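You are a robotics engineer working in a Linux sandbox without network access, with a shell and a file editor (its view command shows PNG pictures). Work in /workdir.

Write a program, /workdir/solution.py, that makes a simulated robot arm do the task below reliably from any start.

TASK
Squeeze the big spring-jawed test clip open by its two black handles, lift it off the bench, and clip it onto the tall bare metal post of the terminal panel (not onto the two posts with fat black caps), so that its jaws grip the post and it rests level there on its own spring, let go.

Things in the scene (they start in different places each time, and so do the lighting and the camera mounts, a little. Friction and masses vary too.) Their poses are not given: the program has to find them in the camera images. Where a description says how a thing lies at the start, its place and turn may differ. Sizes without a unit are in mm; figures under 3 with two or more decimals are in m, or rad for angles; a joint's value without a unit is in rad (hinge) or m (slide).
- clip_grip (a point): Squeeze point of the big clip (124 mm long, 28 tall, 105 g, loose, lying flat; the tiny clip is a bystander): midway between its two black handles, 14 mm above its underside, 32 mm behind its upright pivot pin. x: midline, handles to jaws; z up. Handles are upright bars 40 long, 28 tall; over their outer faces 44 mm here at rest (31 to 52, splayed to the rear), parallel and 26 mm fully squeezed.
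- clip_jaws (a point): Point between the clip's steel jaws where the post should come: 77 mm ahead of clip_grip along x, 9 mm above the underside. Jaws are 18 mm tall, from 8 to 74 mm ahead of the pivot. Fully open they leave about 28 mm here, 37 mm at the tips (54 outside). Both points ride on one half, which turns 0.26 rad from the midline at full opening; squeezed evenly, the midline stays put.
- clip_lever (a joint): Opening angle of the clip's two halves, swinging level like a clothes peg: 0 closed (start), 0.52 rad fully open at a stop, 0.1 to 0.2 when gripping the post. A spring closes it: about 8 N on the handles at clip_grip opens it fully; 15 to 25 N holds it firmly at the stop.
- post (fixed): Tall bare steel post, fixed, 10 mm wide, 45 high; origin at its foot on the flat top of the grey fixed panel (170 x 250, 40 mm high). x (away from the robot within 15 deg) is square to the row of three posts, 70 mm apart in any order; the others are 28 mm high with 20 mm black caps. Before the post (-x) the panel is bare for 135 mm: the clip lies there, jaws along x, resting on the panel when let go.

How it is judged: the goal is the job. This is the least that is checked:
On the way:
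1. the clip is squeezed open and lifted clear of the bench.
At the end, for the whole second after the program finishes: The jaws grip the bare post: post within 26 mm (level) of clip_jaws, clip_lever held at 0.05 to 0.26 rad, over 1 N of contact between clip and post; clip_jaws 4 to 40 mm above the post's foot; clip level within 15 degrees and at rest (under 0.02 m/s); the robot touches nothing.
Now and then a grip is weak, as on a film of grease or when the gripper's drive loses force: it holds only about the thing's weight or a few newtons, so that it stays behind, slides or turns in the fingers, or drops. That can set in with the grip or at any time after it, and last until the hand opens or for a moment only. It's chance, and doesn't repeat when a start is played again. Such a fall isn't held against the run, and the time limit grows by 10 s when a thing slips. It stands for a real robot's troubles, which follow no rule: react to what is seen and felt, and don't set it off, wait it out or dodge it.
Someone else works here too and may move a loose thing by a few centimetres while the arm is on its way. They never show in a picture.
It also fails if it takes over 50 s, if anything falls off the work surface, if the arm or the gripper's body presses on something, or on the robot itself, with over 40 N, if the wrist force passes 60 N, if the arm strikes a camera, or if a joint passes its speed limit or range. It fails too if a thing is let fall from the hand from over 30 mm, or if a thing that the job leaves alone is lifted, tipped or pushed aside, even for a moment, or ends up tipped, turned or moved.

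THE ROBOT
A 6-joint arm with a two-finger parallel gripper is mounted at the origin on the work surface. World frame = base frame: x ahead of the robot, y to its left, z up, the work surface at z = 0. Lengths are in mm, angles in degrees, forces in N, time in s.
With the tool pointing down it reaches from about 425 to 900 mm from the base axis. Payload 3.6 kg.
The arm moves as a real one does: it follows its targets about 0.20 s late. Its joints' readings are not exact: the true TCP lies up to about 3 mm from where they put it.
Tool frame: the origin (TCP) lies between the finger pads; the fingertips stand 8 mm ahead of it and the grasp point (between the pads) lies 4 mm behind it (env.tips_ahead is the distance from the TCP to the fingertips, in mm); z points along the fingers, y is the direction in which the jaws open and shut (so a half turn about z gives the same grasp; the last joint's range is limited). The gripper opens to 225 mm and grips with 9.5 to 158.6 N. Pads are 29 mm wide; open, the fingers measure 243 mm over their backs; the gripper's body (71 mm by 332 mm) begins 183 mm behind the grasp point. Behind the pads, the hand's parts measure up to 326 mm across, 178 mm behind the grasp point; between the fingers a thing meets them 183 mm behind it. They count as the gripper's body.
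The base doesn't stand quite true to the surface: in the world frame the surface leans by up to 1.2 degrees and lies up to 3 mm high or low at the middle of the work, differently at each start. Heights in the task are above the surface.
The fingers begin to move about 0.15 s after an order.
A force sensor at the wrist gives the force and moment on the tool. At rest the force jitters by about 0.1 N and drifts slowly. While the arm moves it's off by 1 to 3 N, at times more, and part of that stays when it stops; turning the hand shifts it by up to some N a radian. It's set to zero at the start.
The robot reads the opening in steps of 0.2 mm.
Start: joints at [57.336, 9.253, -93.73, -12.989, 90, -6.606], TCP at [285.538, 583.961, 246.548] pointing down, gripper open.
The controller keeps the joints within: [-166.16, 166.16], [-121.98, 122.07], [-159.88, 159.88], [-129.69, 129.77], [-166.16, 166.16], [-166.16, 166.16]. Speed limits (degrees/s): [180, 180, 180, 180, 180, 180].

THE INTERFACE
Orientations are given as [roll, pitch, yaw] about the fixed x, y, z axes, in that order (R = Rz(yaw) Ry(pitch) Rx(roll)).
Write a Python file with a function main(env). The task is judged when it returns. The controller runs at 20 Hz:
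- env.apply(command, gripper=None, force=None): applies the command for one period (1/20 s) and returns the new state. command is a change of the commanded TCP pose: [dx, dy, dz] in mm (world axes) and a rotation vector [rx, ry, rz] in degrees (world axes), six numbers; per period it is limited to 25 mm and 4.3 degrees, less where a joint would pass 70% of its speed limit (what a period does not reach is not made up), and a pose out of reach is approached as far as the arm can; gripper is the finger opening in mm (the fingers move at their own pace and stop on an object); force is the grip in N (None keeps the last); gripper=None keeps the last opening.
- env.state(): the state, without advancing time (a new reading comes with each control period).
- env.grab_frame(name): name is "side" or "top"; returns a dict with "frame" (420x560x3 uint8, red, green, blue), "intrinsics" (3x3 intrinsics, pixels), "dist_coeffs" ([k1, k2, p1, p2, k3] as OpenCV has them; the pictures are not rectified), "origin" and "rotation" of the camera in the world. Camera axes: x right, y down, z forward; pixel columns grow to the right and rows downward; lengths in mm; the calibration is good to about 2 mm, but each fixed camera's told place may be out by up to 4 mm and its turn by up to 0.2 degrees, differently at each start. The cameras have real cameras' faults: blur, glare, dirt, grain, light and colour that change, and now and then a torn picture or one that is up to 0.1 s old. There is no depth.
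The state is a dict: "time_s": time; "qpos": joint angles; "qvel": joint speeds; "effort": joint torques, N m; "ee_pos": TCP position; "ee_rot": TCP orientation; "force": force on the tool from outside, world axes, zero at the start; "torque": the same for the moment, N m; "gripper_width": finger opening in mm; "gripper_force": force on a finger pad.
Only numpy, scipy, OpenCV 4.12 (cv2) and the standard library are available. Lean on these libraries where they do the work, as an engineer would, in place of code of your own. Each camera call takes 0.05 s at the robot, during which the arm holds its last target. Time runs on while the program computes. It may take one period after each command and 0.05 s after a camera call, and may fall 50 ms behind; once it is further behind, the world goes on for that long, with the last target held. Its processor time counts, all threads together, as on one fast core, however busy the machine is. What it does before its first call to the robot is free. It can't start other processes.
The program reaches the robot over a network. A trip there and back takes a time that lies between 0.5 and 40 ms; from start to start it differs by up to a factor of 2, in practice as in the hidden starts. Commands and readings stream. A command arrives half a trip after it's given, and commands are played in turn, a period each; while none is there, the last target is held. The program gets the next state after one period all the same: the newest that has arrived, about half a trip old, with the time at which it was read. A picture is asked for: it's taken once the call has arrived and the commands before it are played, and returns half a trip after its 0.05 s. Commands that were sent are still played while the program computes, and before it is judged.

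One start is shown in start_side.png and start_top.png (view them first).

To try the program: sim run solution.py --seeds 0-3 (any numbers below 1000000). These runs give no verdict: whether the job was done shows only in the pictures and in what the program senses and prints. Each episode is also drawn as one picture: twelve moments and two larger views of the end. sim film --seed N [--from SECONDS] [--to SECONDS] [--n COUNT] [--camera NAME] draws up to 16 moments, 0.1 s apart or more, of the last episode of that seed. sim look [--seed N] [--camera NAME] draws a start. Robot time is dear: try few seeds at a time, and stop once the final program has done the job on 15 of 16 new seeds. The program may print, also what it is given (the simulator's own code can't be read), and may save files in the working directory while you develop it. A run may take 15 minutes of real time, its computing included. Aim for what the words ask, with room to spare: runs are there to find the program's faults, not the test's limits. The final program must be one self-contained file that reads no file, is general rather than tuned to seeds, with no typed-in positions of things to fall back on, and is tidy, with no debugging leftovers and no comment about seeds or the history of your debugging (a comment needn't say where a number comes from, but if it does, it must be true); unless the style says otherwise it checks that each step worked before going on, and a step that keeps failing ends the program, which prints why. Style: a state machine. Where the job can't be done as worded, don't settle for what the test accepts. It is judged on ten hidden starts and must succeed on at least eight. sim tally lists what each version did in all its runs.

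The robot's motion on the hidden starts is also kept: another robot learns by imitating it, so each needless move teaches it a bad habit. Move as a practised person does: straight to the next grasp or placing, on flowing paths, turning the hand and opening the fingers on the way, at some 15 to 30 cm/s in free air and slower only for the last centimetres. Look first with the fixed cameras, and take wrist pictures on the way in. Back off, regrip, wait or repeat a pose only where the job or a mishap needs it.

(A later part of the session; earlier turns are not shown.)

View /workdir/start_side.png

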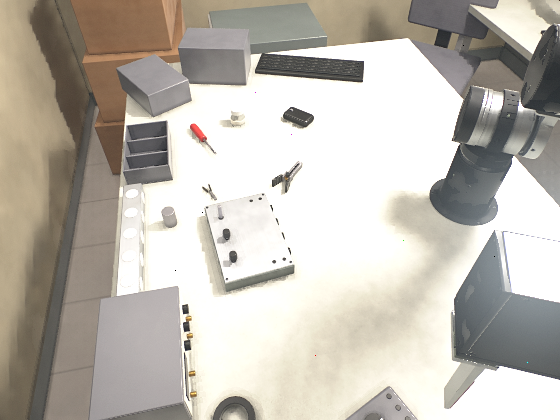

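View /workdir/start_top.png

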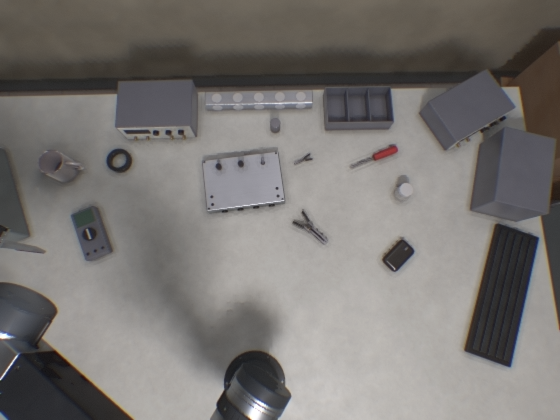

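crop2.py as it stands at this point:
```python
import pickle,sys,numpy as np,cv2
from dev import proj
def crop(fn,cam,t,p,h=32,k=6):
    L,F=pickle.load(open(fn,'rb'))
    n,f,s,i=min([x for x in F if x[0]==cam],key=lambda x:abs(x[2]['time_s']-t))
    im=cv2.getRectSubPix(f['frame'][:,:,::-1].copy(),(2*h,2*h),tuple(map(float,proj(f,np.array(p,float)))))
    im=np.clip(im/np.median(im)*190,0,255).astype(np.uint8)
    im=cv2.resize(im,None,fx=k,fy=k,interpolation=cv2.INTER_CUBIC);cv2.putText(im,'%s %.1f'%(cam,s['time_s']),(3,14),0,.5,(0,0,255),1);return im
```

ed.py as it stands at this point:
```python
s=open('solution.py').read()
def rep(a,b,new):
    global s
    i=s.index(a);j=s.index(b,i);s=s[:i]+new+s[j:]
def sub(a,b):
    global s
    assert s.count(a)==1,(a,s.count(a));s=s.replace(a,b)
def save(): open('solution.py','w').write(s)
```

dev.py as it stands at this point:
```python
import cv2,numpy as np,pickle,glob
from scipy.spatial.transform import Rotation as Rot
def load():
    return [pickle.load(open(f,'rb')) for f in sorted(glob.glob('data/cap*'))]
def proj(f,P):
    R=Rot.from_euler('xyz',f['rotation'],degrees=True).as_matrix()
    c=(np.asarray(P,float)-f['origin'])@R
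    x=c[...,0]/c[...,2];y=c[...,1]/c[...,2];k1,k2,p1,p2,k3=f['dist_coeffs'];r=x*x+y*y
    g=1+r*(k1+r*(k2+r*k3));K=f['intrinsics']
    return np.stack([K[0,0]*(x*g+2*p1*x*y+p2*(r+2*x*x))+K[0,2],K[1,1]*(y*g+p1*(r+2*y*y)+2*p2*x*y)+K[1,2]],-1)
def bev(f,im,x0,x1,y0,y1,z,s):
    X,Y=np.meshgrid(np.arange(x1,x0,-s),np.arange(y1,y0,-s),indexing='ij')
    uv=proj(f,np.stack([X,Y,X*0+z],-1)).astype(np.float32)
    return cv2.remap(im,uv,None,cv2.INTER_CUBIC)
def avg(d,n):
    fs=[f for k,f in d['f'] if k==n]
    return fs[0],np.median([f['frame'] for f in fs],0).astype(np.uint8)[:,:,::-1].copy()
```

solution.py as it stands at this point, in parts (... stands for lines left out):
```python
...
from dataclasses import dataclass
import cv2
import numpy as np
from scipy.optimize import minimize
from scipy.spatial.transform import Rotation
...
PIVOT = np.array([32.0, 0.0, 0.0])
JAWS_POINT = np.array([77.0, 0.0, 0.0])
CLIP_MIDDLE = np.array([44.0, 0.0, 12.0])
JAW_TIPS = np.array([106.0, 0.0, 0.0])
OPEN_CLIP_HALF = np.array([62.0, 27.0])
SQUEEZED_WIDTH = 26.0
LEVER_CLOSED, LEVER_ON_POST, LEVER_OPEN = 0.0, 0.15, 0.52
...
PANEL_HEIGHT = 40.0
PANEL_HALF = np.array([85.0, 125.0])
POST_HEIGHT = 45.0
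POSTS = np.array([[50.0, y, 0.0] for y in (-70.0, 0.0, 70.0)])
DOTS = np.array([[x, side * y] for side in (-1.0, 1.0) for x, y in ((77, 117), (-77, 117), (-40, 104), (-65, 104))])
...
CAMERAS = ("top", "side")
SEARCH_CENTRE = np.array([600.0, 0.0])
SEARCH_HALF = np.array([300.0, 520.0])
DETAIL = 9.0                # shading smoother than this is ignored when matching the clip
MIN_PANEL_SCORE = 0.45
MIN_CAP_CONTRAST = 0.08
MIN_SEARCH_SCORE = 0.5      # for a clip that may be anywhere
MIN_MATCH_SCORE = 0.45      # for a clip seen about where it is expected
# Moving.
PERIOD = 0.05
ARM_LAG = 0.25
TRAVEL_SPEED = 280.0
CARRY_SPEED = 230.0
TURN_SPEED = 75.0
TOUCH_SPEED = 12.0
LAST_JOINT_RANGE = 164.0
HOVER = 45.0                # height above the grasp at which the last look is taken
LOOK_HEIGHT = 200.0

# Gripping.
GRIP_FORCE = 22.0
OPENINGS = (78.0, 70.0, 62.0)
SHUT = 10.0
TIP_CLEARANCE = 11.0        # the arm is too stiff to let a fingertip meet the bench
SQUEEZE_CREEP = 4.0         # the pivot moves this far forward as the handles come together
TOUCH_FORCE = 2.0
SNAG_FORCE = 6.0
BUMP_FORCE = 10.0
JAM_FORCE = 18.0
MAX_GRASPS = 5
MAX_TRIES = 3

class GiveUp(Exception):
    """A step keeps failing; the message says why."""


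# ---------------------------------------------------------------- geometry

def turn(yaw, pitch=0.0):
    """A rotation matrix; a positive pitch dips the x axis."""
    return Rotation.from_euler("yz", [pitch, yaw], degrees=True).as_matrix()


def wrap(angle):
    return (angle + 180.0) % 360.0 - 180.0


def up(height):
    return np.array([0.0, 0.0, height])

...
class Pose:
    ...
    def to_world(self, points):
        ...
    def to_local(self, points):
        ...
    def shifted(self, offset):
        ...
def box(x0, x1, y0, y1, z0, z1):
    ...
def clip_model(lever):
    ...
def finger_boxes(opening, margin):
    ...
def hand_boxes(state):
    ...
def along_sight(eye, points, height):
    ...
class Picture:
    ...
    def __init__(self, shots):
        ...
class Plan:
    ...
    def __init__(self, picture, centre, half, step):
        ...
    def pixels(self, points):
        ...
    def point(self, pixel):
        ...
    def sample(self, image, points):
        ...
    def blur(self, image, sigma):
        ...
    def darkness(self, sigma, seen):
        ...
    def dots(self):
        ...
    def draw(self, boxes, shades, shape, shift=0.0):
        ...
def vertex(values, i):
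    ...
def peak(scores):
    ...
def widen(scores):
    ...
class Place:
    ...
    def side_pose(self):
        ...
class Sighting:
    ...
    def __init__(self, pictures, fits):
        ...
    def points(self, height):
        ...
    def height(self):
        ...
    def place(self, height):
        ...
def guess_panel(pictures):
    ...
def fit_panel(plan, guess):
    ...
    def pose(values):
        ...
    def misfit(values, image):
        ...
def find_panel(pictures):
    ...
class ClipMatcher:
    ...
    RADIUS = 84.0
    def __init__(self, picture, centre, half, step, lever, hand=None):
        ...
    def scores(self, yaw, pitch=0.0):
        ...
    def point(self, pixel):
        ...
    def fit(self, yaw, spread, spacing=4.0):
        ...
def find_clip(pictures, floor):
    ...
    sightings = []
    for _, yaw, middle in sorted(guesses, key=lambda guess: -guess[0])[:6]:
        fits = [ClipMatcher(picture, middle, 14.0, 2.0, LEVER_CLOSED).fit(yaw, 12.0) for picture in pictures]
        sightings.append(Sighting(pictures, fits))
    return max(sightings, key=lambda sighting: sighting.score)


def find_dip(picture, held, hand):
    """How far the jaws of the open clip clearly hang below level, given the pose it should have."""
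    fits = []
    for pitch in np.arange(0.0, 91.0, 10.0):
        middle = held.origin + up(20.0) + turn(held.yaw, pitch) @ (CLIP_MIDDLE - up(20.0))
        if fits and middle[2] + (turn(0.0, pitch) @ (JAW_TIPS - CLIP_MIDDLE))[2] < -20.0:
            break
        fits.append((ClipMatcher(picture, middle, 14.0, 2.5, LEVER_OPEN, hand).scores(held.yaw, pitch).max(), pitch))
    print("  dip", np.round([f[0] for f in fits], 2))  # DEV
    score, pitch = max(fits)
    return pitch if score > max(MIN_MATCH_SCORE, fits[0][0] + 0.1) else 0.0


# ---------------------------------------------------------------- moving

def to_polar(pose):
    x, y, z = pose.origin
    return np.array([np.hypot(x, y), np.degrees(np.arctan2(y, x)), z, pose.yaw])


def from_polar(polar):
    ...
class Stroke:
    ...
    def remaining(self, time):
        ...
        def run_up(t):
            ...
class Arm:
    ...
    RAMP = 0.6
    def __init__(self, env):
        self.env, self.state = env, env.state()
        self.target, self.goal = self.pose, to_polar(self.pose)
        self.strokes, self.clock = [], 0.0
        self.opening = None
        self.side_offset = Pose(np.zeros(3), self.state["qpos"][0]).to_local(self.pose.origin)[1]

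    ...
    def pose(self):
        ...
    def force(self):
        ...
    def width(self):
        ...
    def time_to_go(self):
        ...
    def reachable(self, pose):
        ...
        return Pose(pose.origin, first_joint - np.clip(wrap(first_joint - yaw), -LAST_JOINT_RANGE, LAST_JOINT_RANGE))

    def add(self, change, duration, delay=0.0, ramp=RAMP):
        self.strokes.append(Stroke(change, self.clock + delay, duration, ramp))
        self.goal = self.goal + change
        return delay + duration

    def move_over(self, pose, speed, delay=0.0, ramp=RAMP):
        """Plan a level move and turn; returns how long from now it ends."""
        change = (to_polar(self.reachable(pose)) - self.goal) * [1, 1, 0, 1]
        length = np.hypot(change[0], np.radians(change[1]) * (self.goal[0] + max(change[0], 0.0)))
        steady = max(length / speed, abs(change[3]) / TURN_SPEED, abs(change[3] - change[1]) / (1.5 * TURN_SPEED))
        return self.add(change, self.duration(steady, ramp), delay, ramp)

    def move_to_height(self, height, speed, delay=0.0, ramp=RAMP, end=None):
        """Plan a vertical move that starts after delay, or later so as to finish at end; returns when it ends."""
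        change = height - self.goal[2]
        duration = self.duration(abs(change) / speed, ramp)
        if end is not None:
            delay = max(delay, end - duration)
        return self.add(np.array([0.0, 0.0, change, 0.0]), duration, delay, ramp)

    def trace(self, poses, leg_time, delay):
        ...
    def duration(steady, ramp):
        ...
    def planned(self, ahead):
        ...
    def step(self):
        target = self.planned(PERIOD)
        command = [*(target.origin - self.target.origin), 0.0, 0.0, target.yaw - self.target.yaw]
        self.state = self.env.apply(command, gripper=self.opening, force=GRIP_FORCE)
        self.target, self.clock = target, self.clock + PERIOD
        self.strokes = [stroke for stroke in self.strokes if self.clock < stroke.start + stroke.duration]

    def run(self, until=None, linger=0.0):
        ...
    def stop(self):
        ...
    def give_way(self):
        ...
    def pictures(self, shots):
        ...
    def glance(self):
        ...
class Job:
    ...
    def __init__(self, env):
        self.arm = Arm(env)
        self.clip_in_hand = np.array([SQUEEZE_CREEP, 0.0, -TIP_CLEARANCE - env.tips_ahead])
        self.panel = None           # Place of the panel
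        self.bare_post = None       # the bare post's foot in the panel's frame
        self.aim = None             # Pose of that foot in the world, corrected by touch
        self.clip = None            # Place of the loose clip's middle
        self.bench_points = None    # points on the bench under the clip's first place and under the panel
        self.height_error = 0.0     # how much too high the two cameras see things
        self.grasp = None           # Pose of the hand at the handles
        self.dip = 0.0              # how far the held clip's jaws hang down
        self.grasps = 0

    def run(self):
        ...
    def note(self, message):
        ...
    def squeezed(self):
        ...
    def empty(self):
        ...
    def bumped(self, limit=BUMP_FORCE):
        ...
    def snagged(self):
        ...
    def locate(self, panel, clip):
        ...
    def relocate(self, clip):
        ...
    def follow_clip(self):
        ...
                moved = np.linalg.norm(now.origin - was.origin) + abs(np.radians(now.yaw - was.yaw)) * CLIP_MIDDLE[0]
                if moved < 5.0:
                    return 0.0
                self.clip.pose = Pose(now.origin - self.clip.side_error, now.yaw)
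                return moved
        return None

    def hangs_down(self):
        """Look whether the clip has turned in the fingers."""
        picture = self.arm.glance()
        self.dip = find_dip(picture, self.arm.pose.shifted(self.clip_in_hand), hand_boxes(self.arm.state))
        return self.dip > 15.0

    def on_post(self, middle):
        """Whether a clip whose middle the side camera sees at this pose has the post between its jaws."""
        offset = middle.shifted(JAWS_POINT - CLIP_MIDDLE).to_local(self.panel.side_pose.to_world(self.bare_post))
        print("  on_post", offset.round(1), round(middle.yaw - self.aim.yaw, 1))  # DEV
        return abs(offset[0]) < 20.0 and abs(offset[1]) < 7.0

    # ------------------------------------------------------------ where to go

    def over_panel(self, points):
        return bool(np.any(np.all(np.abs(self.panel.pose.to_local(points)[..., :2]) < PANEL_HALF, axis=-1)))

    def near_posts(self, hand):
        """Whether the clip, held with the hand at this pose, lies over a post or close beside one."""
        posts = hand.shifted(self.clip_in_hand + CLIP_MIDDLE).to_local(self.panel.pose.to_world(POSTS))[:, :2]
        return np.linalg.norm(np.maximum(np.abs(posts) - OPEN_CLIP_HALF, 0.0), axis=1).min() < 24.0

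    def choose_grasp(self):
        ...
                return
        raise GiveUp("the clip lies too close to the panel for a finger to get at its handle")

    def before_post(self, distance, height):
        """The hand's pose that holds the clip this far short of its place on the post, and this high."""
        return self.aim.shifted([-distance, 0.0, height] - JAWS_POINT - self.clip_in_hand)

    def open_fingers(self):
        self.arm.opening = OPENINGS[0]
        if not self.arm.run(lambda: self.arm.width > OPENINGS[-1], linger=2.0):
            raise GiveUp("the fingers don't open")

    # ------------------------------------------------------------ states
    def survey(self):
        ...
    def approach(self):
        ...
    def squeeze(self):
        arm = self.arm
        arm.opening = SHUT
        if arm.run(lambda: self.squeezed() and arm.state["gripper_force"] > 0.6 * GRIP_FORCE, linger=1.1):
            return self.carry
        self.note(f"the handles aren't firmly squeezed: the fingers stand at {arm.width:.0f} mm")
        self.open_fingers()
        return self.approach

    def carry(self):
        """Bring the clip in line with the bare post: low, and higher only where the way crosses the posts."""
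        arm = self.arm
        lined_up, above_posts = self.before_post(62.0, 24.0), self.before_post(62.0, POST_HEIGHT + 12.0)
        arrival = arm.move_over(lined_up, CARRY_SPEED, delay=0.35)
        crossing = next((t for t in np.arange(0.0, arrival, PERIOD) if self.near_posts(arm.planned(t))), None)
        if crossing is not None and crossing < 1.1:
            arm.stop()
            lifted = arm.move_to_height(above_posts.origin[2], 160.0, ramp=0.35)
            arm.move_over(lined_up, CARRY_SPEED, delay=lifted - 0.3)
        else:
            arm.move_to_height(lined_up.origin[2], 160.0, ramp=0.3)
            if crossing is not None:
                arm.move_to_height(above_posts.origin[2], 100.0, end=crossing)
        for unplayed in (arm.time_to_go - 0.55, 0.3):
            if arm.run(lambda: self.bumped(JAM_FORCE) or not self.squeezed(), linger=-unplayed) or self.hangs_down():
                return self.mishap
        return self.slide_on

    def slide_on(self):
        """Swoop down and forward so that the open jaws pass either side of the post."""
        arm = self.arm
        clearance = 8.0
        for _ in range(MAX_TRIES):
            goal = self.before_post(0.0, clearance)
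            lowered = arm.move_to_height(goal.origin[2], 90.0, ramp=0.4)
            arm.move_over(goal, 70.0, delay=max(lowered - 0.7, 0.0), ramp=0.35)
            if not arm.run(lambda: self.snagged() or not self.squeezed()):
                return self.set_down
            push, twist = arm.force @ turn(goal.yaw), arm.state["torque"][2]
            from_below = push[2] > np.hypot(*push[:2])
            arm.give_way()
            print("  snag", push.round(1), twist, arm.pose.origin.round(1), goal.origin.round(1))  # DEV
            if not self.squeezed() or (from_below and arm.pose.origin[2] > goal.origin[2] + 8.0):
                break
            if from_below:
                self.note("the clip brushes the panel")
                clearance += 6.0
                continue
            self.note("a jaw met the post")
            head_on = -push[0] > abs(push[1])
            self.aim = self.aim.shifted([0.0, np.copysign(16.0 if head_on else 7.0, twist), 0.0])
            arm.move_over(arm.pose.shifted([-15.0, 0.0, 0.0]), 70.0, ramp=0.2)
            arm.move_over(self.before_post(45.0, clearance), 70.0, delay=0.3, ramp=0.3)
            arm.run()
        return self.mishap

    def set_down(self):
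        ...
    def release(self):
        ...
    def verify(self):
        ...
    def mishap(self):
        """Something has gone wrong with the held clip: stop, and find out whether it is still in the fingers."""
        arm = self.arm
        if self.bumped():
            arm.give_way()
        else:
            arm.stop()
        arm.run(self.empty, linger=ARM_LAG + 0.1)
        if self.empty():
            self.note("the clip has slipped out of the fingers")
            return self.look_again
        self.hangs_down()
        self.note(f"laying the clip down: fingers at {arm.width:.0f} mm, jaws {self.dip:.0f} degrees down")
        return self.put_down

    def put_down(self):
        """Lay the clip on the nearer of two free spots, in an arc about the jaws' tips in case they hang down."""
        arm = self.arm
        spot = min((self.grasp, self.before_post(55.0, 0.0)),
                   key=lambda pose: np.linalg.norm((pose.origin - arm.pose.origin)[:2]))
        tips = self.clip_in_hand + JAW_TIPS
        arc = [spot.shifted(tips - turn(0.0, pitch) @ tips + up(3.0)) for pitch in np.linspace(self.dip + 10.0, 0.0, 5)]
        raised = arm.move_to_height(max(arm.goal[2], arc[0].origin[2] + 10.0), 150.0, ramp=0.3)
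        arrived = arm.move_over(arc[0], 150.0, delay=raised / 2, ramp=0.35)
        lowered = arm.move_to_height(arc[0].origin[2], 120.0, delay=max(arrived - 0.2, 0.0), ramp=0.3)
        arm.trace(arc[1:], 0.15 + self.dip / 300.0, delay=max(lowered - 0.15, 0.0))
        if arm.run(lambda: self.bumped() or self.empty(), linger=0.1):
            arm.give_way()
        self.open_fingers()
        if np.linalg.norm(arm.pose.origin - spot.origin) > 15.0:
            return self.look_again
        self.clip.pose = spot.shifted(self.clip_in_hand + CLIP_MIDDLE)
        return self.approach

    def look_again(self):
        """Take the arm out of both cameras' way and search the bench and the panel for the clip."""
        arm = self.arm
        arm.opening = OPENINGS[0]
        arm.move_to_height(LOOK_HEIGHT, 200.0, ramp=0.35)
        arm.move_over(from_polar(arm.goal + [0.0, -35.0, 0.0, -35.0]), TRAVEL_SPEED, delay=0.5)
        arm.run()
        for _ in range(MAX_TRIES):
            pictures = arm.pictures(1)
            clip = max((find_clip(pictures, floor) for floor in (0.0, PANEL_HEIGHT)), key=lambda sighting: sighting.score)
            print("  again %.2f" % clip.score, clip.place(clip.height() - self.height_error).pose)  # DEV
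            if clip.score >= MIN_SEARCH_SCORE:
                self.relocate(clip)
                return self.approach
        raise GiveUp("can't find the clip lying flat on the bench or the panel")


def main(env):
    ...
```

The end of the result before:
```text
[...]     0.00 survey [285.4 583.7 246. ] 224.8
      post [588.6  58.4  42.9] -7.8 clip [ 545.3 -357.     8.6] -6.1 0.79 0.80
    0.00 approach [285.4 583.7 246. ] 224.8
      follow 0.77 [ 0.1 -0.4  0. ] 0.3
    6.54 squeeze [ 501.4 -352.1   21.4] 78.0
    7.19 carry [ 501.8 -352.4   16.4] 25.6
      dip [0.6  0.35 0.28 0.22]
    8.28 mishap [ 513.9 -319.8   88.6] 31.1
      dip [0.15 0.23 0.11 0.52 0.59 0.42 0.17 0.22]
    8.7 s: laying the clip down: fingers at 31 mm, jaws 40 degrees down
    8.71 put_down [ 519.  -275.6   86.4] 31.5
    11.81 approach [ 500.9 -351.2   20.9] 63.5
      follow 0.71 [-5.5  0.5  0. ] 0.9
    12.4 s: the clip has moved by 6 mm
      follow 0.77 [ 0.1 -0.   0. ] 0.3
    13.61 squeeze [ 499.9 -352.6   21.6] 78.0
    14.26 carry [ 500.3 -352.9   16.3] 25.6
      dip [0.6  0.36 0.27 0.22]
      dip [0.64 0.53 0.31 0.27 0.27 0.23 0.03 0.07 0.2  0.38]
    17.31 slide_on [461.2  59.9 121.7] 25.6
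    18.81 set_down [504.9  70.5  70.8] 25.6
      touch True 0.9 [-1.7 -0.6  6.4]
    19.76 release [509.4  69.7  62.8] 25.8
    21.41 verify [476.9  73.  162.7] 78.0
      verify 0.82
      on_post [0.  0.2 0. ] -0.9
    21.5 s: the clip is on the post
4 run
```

```bash
cd /workdir; cat > peak.py <<'E'
import pickle,sys,numpy as np,subprocess
for f in sys.argv[1:]:
    L,F=pickle.load(open(f,'rb'));n=np.array([np.linalg.norm(l[3]['force']) for l in L]);t=L[n.argmax()][3]['time_s']
    print(f);print(subprocess.run(['python3','show.py',f,str(t-.4),str(t+.16)],capture_output=True,text=True).stdout)
E
python3 peak.py logs/21019*; sim film --seed 7 --from 8.2 --to 12 --n 16 --camera side
```

```text
logs/21019370084.pkl
9.82 [ 507.29 -198.27   25.88] [ 509.80 -196.89   34.82] 61.9 F [-0.06 -0.72  2.75] T [  5.88 -21.20  -5.28] 10.0 25.6 22.0
9.88 [ 507.12 -198.60   24.30] [ 509.25 -197.18   32.77] 61.9 F [ 0.16 -0.50  2.60] T [  5.17 -22.94  -4.99] 10.0 25.6 22.0
9.93 [ 506.94 -198.92   22.72] [ 508.77 -197.49   30.85] 61.9 F [ 0.53 -0.20  2.80] T [  6.21 -25.94  -5.25] 10.0 25.6 22.0
9.97 [ 506.79 -199.21   21.13] [ 508.36 -197.80   29.01] 61.9 F [ 0.41 -0.41  2.84] T [  7.33 -26.87  -5.87] 10.0 25.6 22.0
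10.03 [ 506.64 -199.48   19.56] [ 508.00 -198.12   27.24] 61.9 F [ 0.13 -0.53  2.92] T [  8.36 -27.84  -5.66] 10.0 25.6 22.0
10.07 [ 506.54 -199.69   18.38] [ 507.69 -198.42   25.51] 61.9 F [ 0.34 -0.87  2.80] T [  8.40 -27.67  -5.73] 10.0 25.6 22.0
10.12 [ 506.50 -199.76   17.96] [ 508.19 -199.06   24.55] 61.9 F [-1.85  3.39 27.55] T [133.43  95.99   5.89] 10.0 25.6 22.1
10.18 [ 507.34 -199.41   21.25] [ 509.60 -200.14   24.46] 61.9 F [-2.69  3.73 34.63] T [163.21 103.75   7.07] 78.0 25.6 22.3
10.22 [ 508.19 -199.06   24.55] [ 510.64 -200.96   24.34] 61.9 F [-3.64  4.18 40.05] T [189.77 146.98   6.73] 78.0 25.6 22.2
10.28 [ 508.19 -199.06   24.55] [ 510.98 -201.22   24.34] 61.9 F [-3.74  4.30 38.00] T [169.90 132.39   8.73] 78.0 25.6 22.2
10.32 [ 508.19 -199.06   24.55] [ 510.68 -201.13   24.08] 61.9 F [-0.34 -0.40  6.39] T [-19.66 -12.61   0.28] 78.0 26.5 4.9
10.38 [ 508.19 -199.06   24.55] [ 509.67 -200.55   23.33] 61.9 F [0.10 0.08 7.13] T [ -8.46 -14.16   1.09] 78.0 31.1 4.0

logs/21019461187.pkl
10.46 [ 643.07 -152.97   31.33] [ 635.80 -152.53   50.55] 177.1 F [-1.02  0.09  2.81] T [ 5.25 51.15  0.46] 10.0 25.4 22.0
10.51 [ 644.38 -153.03   27.41] [ 637.77 -152.63   46.18] 177.1 F [-1.08  0.49  2.87] T [ 7.65 46.80 -0.01] 10.0 25.4 22.0
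10.56 [ 645.41 -153.08   24.34] [ 639.57 -152.72   41.74] 177.1 F [-0.73 -0.20  2.91] T [ 8.54 46.86 -0.79] 10.0 25.4 22.0
10.61 [ 646.10 -153.12   22.27] [ 641.15 -152.79   37.34] 177.1 F [-1.03 -0.89  2.20] T [ 7.95 51.42 -0.16] 10.0 25.4 22.0
10.66 [ 646.47 -153.13   21.17] [ 642.51 -152.83   33.18] 177.1 F [-1.05 -0.85  2.15] T [ 4.73 53.01  0.98] 10.0 25.4 22.0
10.71 [ 646.60 -153.14   20.79] [ 643.65 -152.86   29.53] 177.1 F [-0.41 -1.33  1.48] T [ 2.37 54.24  0.66] 10.0 25.4 22.0
10.76 [ 646.61 -153.14   20.75] [ 646.42 -153.61   28.57] 177.1 F [-7.25 -0.35 31.86] T [ 41.95 277.50   1.33] 10.0 25.6 22.0
10.81 [ 646.51 -153.37   24.66] [ 648.96 -154.34   28.32] 177.1 F [-10.59   0.59  40.30] T [ 57.51 376.72   0.05] 78.0 25.6 22.1
10.86 [ 646.42 -153.60   28.57] [ 650.33 -154.72   27.95] 177.1 F [-12.15   1.44  45.19] T [ 63.13 424.12  -1.89] 78.0 25.6 22.1
10.91 [ 646.42 -153.60   28.57] [ 650.83 -154.85   27.97] 177.1 F [-7.45  0.07 27.57] T [ 27.40 254.90   0.53] 78.0 25.6 22.0
10.96 [ 646.42 -153.60   28.57] [ 650.92 -154.86   27.97] 177.1 F [ 0.52 -0.77  5.48] T [-12.93 -29.20   1.02] 78.0 26.5 4.6
11.01 [ 646.42 -153.60   28.57] [ 650.56 -154.72   27.79] 177.1 F [ 0.02 -0.32  7.44] T [-15.46 -36.72   1.66] 78.0 31.1 3.7

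logs/21019498324.pkl
11.01 [ 504.05 -352.55   27.37] [ 510.91 -353.61   46.81] -6.1 F [-0.45 -0.02  3.27] T [-4.79  1.61 -1.87] 10.0 25.4 22.0
11.06 [ 503.01 -352.43   23.71] [ 509.15 -353.34   42.40] -6.1 F [-0.87  0.07  3.17] T [-8.81  0.49 -3.06] 10.0 25.4 22.0
11.11 [ 502.22 -352.35   20.97] [ 507.56 -353.07   37.98] -6.1 F [-0.98 -0.22  1.77] T [-11.66  -0.79  -4.12] 10.0 25.4 22.0
11.16 [ 501.76 -352.30   19.33] [ 506.12 -352.83   33.67] -6.1 F [-1.01 -0.81  2.03] T [-20.49  -8.52  -6.10] 10.0 25.6 22.0
11.21 [ 501.57 -352.28   18.67] [ 504.87 -352.60   29.68] -6.1 F [-0.63 -0.81  2.02] T [-23.83 -37.02  -8.06] 10.0 25.6 22.0
11.26 [ 501.54 -352.27   18.58] [ 503.83 -352.39   26.27] -6.1 F [-0.00 -1.04  2.11] T [-14.13 -46.48  -5.80] 10.0 25.6 22.0
11.31 [ 501.54 -352.27   18.58] [ 504.00 -353.16   24.92] -6.1 F [-7.31  2.04 34.44] T [114.44 238.60   6.35] 10.0 25.6 22.2
11.36 [ 502.77 -352.72   21.75] [ 504.86 -354.39   24.87] -6.1 F [-8.53  3.51 42.17] T [150.66 292.88   8.31] 78.0 25.6 22.3
11.41 [ 504.00 -353.16   24.92] [ 505.30 -355.09   24.83] -6.1 F [-8.89  3.35 43.76] T [149.67 306.35   7.49] 78.0 25.6 22.3
11.46 [ 504.00 -353.16   24.92] [ 505.40 -355.24   24.84] -6.1 F [-7.40  3.11 39.78] T [126.63 266.77   7.11] 78.0 25.6 22.3
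11.51 [ 504.00 -353.16   24.92] [ 505.26 -355.04   24.60] -6.1 F [ 1.95 -1.02  7.18] T [-25.79 -58.20   0.09] 78.0 26.5 4.9
11.56 [ 504.00 -353.16   24.92] [ 504.45 -354.31   23.89] -6.1 F [ 1.07 -0.92  6.33] T [-15.66 -45.34   0.90] 78.0 31.1 4.0

logs/21019504648.pkl
8.93 [ 627.52 -219.30  117.31] [ 620.78 -188.68  118.45] 106.4 F [ 1.39  0.66 -0.56] T [-4.46 -3.67  0.02] 10.0 25.2 22.0
8.98 [ 627.97 -222.32  116.94] [ 622.11 -195.47  118.47] 108.6 F [ 1.33 -0.24 -1.14] T [-9.99 -4.45  0.88] 10.0 25.2 22.0
9.03 [ 628.19 -223.85  115.54] [ 623.27 -201.72  118.48] 110.6 F [ 0.72 -1.12 -0.46] T [-16.10  -5.05   0.81] 10.0 25.2 22.0
9.08 [ 628.26 -224.31  112.67] [ 624.23 -207.09  118.43] 112.3 F [ 0.59 -1.62  0.76] T [-20.03  -5.60   1.09] 10.0 25.2 22.0
9.13 [ 628.26 -224.34  108.30] [ 624.99 -211.34  118.08] 113.6 F [ 1.28 -2.40  1.49] T [-23.40 -12.02   1.42] 10.0 25.2 22.0
9.18 [ 628.26 -224.34  102.81] [ 625.05 -214.16  116.82] 114.5 F [ 0.26 -0.84  5.47] T [-13.61 -29.89   2.13] 10.0 25.2 22.0
9.23 [ 628.26 -224.34   96.83] [ 625.81 -216.28  115.92] 115.2 F [ 2.37 -0.62 25.36] T [ -0.06 -59.71  -2.37] 10.0 25.2 22.1
9.28 [ 627.05 -220.30  106.38] [ 627.88 -218.46  115.17] 115.6 F [ 0.12 -1.50 29.32] T [-64.46  12.58  -4.58] 78.0 25.2 22.1
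9.33 [ 625.81 -216.28  115.93] [ 630.40 -220.54  114.27] 115.8 F [-1.13 -5.62 31.53] T [-196.17   87.94   -7.17] 78.0 25.0 22.2
9.38 [ 625.81 -216.28  115.93] [ 631.43 -221.03  114.22] 115.9 F [-2.51 -1.29 22.20] T [-82.94  83.33   2.29] 78.0 25.0 22.2
9.43 [ 625.81 -216.28  115.93] [ 631.09 -220.80  114.11] 115.9 F [3.21 0.07 7.60] T [-35.17 -54.57   1.30] 78.0 26.7 4.5
9.48 [ 625.81 -216.28  115.93] [ 629.44 -219.75  114.25] 116.0 F [ 1.01 -0.31  3.25] T [-13.23 -14.35   0.38] 78.0 31.6 4.1

picture: /workdir/pics/part_1_7.png
```

View /workdir/pics/part_1_7.png

```bash
cd /workdir; cat > crop3.py <<'E'
from crop2 import *
t=[]
for fn in sys.argv[1:]:
    L,F=pickle.load(open(fn,'rb'))
    for n,f,s,i in F:
        if n=='side' and s['gripper_width']<42: t.append(crop(fn,'side',s['time_s'],s['ee_pos']-[0,0,20],50,3))
while len(t)%6:t.append(t[0]*0)
cv2.imwrite('/tmp/a.png',np.vstack([np.hstack(t[i:i+6]) for i in range(0,len(t),6)]))
E
python3 crop3.py logs/21019*
```

View /tmp/a.png

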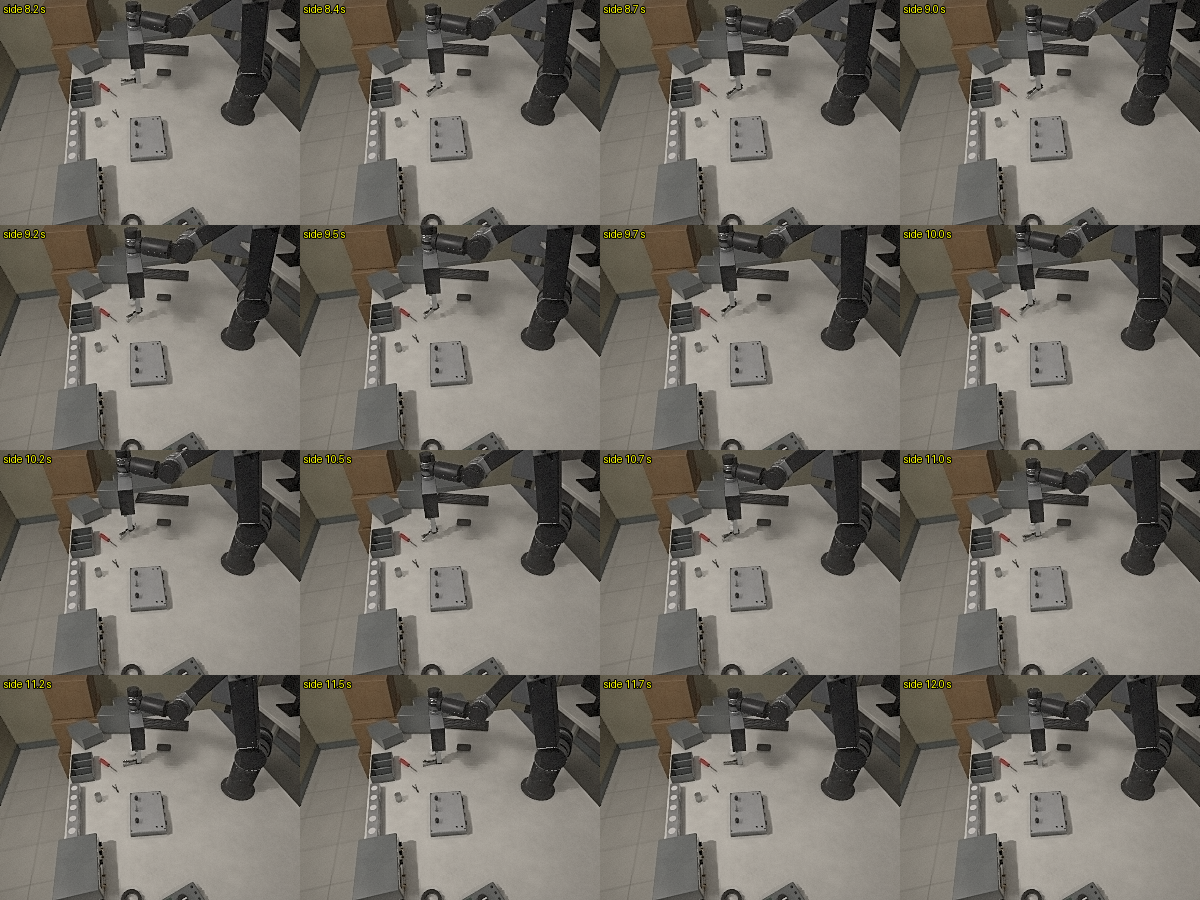

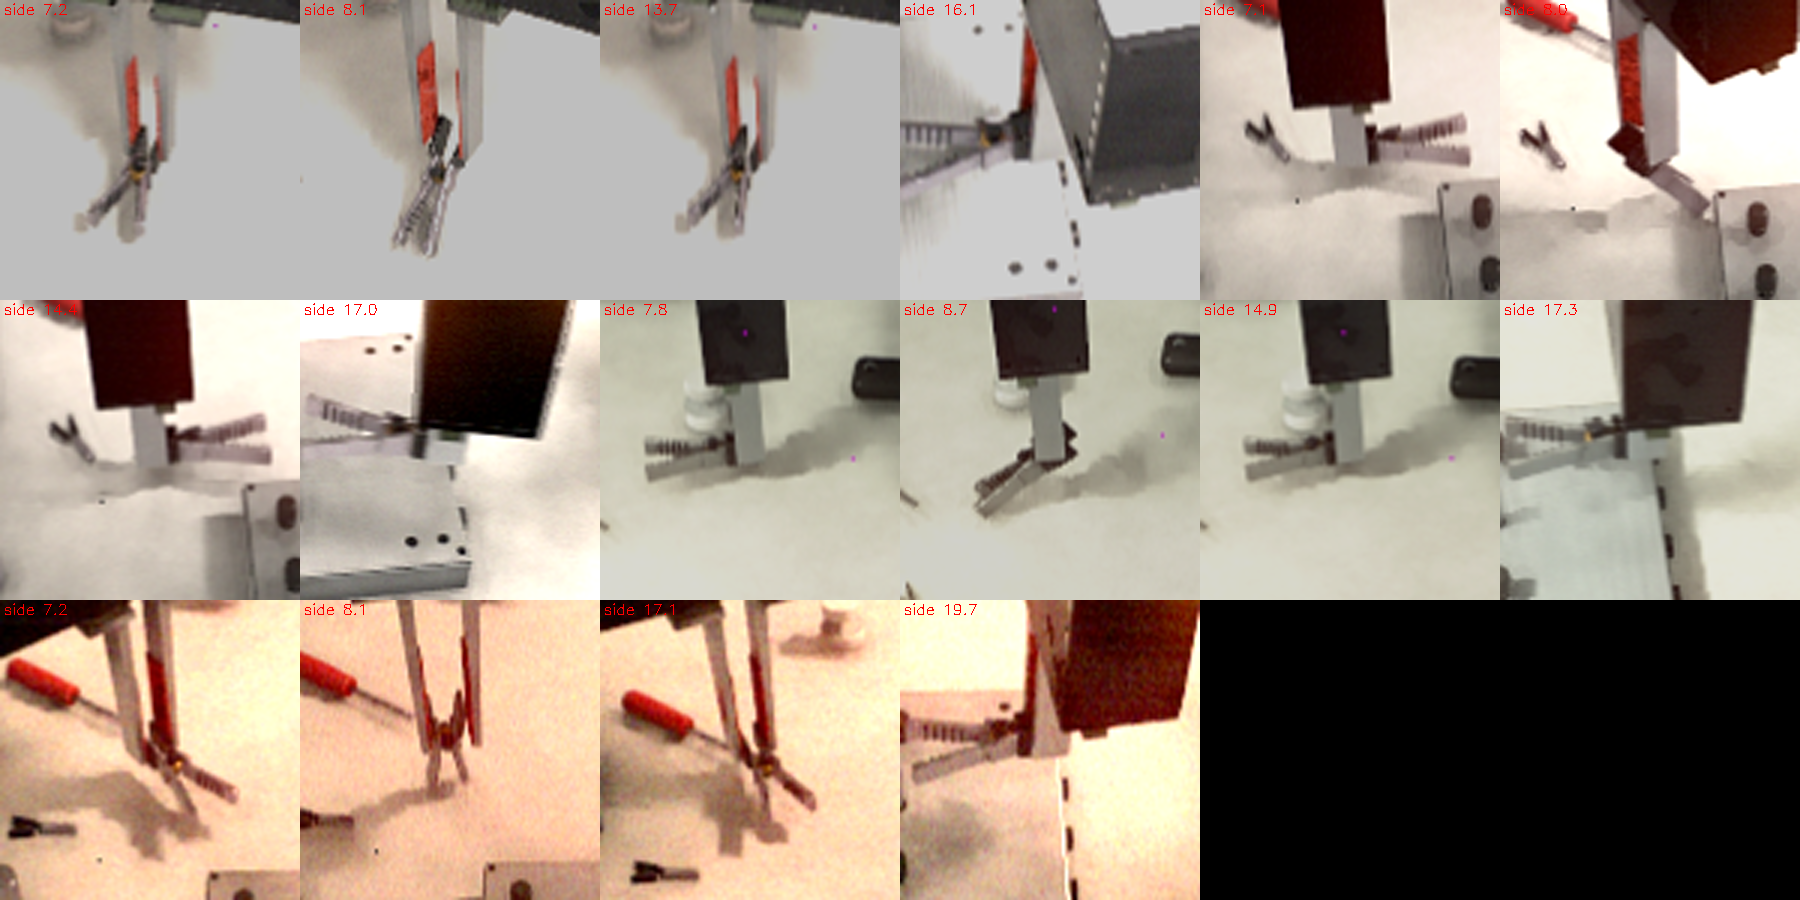

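```bash
cd /workdir; python3 - <<'E'
from ed import *
rep("    def carry(self):","    def slide_on",'''    def carry(self):
        """Lift the clip, look whether it stays level in the fingers, and bring it in line with the bare post."""
        arm = self.arm

        def upset():
            return self.bumped(JAM_FORCE) or not self.squeezed()

        lifted = self.plan_carry()
        if arm.run(upset, linger=lifted - arm.time_to_go) or self.hangs_down() or arm.run(upset, linger=-0.35):
            return self.mishap
        return self.slide_on

''')
sub('''    def open_fingers(self):''','''    def plan_carry(self):
        """Plan a low way that bows around the front of the posts or else one over them; returns when the lift ends."""
        arm = self.arm
        lined_up = self.before_post(62.0, 24.0)
        for bow in (0.0, 20.0, 45.0, 70.0, 100.0):
            lifted = arm.move_to_height(lined_up.origin[2], 160.0, ramp=0.3)
            arrived = arm.move_over(lined_up, CARRY_SPEED, delay=0.45, bow=bow)
            way = [arm.planned(time) for time in np.arange(0.0, arrived, 0.1)]
            if not any(self.near_posts(hand) or np.hypot(*hand.origin[:2]) < INNER_REACH for hand in way):
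                print("  bow", bow)  # DEV
                return lifted
            arm.stop()
        print("  bow high")  # DEV
        lifted = arm.move_to_height(self.before_post(0.0, POST_HEIGHT + 12.0).origin[2], 160.0, ramp=0.3)
        arm.move_over(lined_up, CARRY_SPEED, delay=lifted - 0.25)
        return lifted

    def open_fingers(self):''')
rep("    def move_over(self","    def move_to_height",'''    def move_over(self, pose, speed, delay=0.0, ramp=RAMP, bow=0.0):
        """Plan a level move and turn, bowed towards the base by about bow; returns how long from now it ends."""
        change = (to_polar(self.reachable(pose)) - self.goal) * [1, 1, 0, 1]
        length = np.hypot(abs(change[0]) + 2 * bow, np.radians(change[1]) * (self.goal[0] + max(change[0], 0.0)))
        steady = max(length / speed, abs(change[3]) / TURN_SPEED, abs(change[3] - change[1]) / (1.5 * TURN_SPEED))
        duration = self.duration(steady, ramp)
        if bow:
            self.add(np.array([-bow, 0.0, 0.0, 0.0]), 0.6 * duration, delay, duration)
            self.add(np.array([bow, 0.0, 0.0, 0.0]), 0.5 * duration, delay + 0.6 * duration, duration)
        return self.add(change, duration, delay, ramp)

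''')
sub("LAST_JOINT_RANGE = 164.0\n","LAST_JOINT_RANGE = 164.0\nINNER_REACH = 370.0\n")
rep("def turn(yaw","def wrap",'''def turn(yaw, pitch=0.0):
    """A rotation matrix; a positive pitch dips the x axis."""
    (cy, cp), (sy, sp) = np.cos(np.radians([yaw, pitch])), np.sin(np.radians([yaw, pitch]))
    return np.array([[cy * cp, -sy, cy * sp], [sy * cp, cy, sy * sp], [-sp, 0.0, cp]])


''')
rep("def find_dip(","# ---------------------------------------------------------------- moving",'''def seen_hanging(picture, held, steepest, hand):
    """Whether the open clip clearly looks dipped, by up to steepest, rather than level at the pose held."""
    def score(pitch):
        middle = held.origin + up(20.0) + turn(held.yaw, pitch) @ (CLIP_MIDDLE - up(20.0))
        return ClipMatcher(picture, middle, 14.0, 2.5, LEVER_OPEN, hand).scores(held.yaw, pitch).max()

    print("  dip", round(steepest), np.round([score(p) for p in (0, 10, 20, 30, 40)], 2))  # DEV
    dipped = max((score(pitch) for pitch in np.arange(20.0, steepest + 10.0, 10.0)), default=0.0)
    return dipped > max(MIN_MATCH_SCORE, score(0.0) + 0.1)


''')
rep("    def hangs_down(self):","    def on_post",'''    def hangs_down(self):
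        """Look whether the lifted clip has turned in the fingers."""
        picture, hand = self.arm.glance(), self.arm.pose
        return seen_hanging(picture, hand.shifted(self.clip_in_hand), self.steepest_dip(self.grasp), hand_boxes(self.arm.state))

''')
sub('''    def near_posts(self''','''    def steepest_dip(self, spot):
        """How far the jaws can hang before they meet the surface that the clip lies on with the hand at spot."""
        ahead, _, below = self.clip_in_hand + JAW_TIPS
        room = self.arm.pose.origin[2] - spot.origin[2] - below
        return np.degrees(np.arcsin(min(room / np.hypot(ahead, below), 1.0)) + np.arctan2(below, ahead))

    def near_posts(self''')
sub("        self.dip = 0.0              # how far the held clip's jaws hang down\n","")
rep("        arm.run(self.empty, linger","    def look_again",'''        arm.run(self.empty, linger=ARM_LAG + 0.1)
        if self.empty():
            self.note("the clip has slipped out of the fingers")
            return self.look_again
        self.note("the clip has shifted in the fingers")
        return self.put_down

    def put_down(self):
        """Lay the clip before the post or back where it was, in an arc about the jaws' tips in case they hang down."""
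        arm = self.arm
        at_panel = abs(self.panel.pose.to_local(arm.pose.origin)[1]) < PANEL_HALF[1] - 10.0
        spot = self.before_post(55.0, 0.0) if at_panel else self.grasp
        tips, dip = self.clip_in_hand + JAW_TIPS, self.steepest_dip(spot)
        arc = [spot.shifted(tips - turn(0.0, pitch) @ tips) for pitch in np.linspace(dip, 6.0, 5)]
        arrived = arm.move_over(arc[0], 150.0, ramp=0.35)
        arm.trace(arc[1:], 0.1 + dip / 250.0, delay=max(arrived - 0.15, 0.0))
        stopped = arm.run(lambda: self.bumped() or self.empty(), linger=-0.15)
        if not stopped:
            arm.grip = LIGHT_GRIP_FORCE
            arm.move_to_height(spot.origin[2], 20.0, ramp=0.15)
            stopped = arm.run(lambda: self.snagged() or self.empty(), linger=0.1)
        if stopped:
            arm.give_way()
        self.open_fingers()
        if np.linalg.norm(arm.pose.origin - spot.origin) > 20.0:
            return self.look_again
        self.clip.pose = spot.shifted(self.clip_in_hand + CLIP_MIDDLE)
        return self.approach

''')
sub("GRIP_FORCE = 22.0\n","GRIP_FORCE = 22.0\nLIGHT_GRIP_FORCE = 13.0\n")
sub("gripper=self.opening, force=GRIP_FORCE)","gripper=self.opening, force=self.grip)")
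sub("        self.opening = None\n","        self.opening, self.grip = None, GRIP_FORCE\n")
sub("        arm.opening = SHUT\n","        arm.opening, arm.grip = SHUT, GRIP_FORCE\n")
save()
E
cat > t6.py <<'E'
# offline: plan the carry for the recorded layouts, and for shuffled clip headings / posts
from dev import *
from solution import *
import time,io,contextlib,collections
class Env:
    tips_ahead=8.
    def __init__(s,d): s.d=d;s.i=0
    def state(s): return s.d['state']
    def grab_frame(s,n): s.i+=1;return s.d['f'][(s.i-1)%6][1]
rng=np.random.default_rng(0);C=collections.Counter();im=np.full((1400,1600,3),255,np.uint8)
for k,d in enumerate(load()):
    j=Job(Env(d))
    with contextlib.redirect_stdout(io.StringIO()): j.survey()
    for r in range(7):
        if r: j.clip.pose.yaw=rng.uniform(-180,180);j.aim=j.panel.pose.shifted(POSTS[r%3])
        try: j.choose_grasp()
        except GiveUp: C['close']+=1;continue
        j.arm.target=j.grasp;j.arm.stop();o=io.StringIO();t=time.time()
        with contextlib.redirect_stdout(o): j.plan_carry()
        t=time.time()-t;C[o.getvalue().strip()]+=1
        w=[j.arm.planned(x) for x in np.arange(0,j.arm.time_to_go+.05,.05)]
        v=np.linalg.norm(np.diff([p.origin for p in w],axis=0),axis=1).max()*20
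        if r==0:
            print(k,o.getvalue().strip(),'%.3f s, T %.1f vmax %.0f'%(t,j.arm.time_to_go,v))
            px=lambda p:np.array([(k%4)*400+200-p[...,1]*.45,(k//4)*350+370-(p[...,0]-100)*.5]).T.astype(np.int32)
            cv2.polylines(im,[px(j.panel.pose.to_world(box(-85,85,-125,125,0,0)[:4]))],True,(0,0,0))
            for p in j.panel.pose.to_world(POSTS): cv2.circle(im,tuple(map(int,px(p))),5,(0,0,0),-1)
            for p in w[::3]+w[-1:]: cv2.polylines(im,[px(p.to_world([[110,27,0],[36,0,0],[0,0,0],[36,0,0],[110,-27,0]]))],False,(0,0,255))
print(C);cv2.imwrite('/tmp/a.png',im)
E
python3 t6.py
```

View /tmp/a.png

```text
0 bow 20.0 0.003 s, T 3.3 vmax 222
1 bow 70.0 0.006 s, T 4.2 vmax 223
2 bow 0.0 0.001 s, T 2.8 vmax 225
3 bow 0.0 0.001 s, T 2.5 vmax 225
4 bow 100.0 0.006 s, T 3.8 vmax 226
5 bow high 0.005 s, T 3.7 vmax 168
6 bow high 0.005 s, T 3.2 vmax 221
7 bow 70.0 0.005 s, T 3.8 vmax 224
8 bow 20.0 0.002 s, T 2.4 vmax 221
9 bow 0.0 0.001 s, T 2.4 vmax 226
10 bow 20.0 0.002 s, T 3.0 vmax 222
11 bow 20.0 0.002 s, T 2.3 vmax 218
12 bow 45.0 0.004 s, T 3.1 vmax 213
13 bow 20.0 0.002 s, T 2.7 vmax 226
14 bow 0.0 0.001 s, T 3.1 vmax 228
15 bow 100.0 0.007 s, T 4.2 vmax 225
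Counter({'bow 20.0': 27, 'bow 45.0': 25, 'bow 0.0': 21, 'bow 70.0': 15, 'bow 100.0': 14, 'bow high': 10})
```

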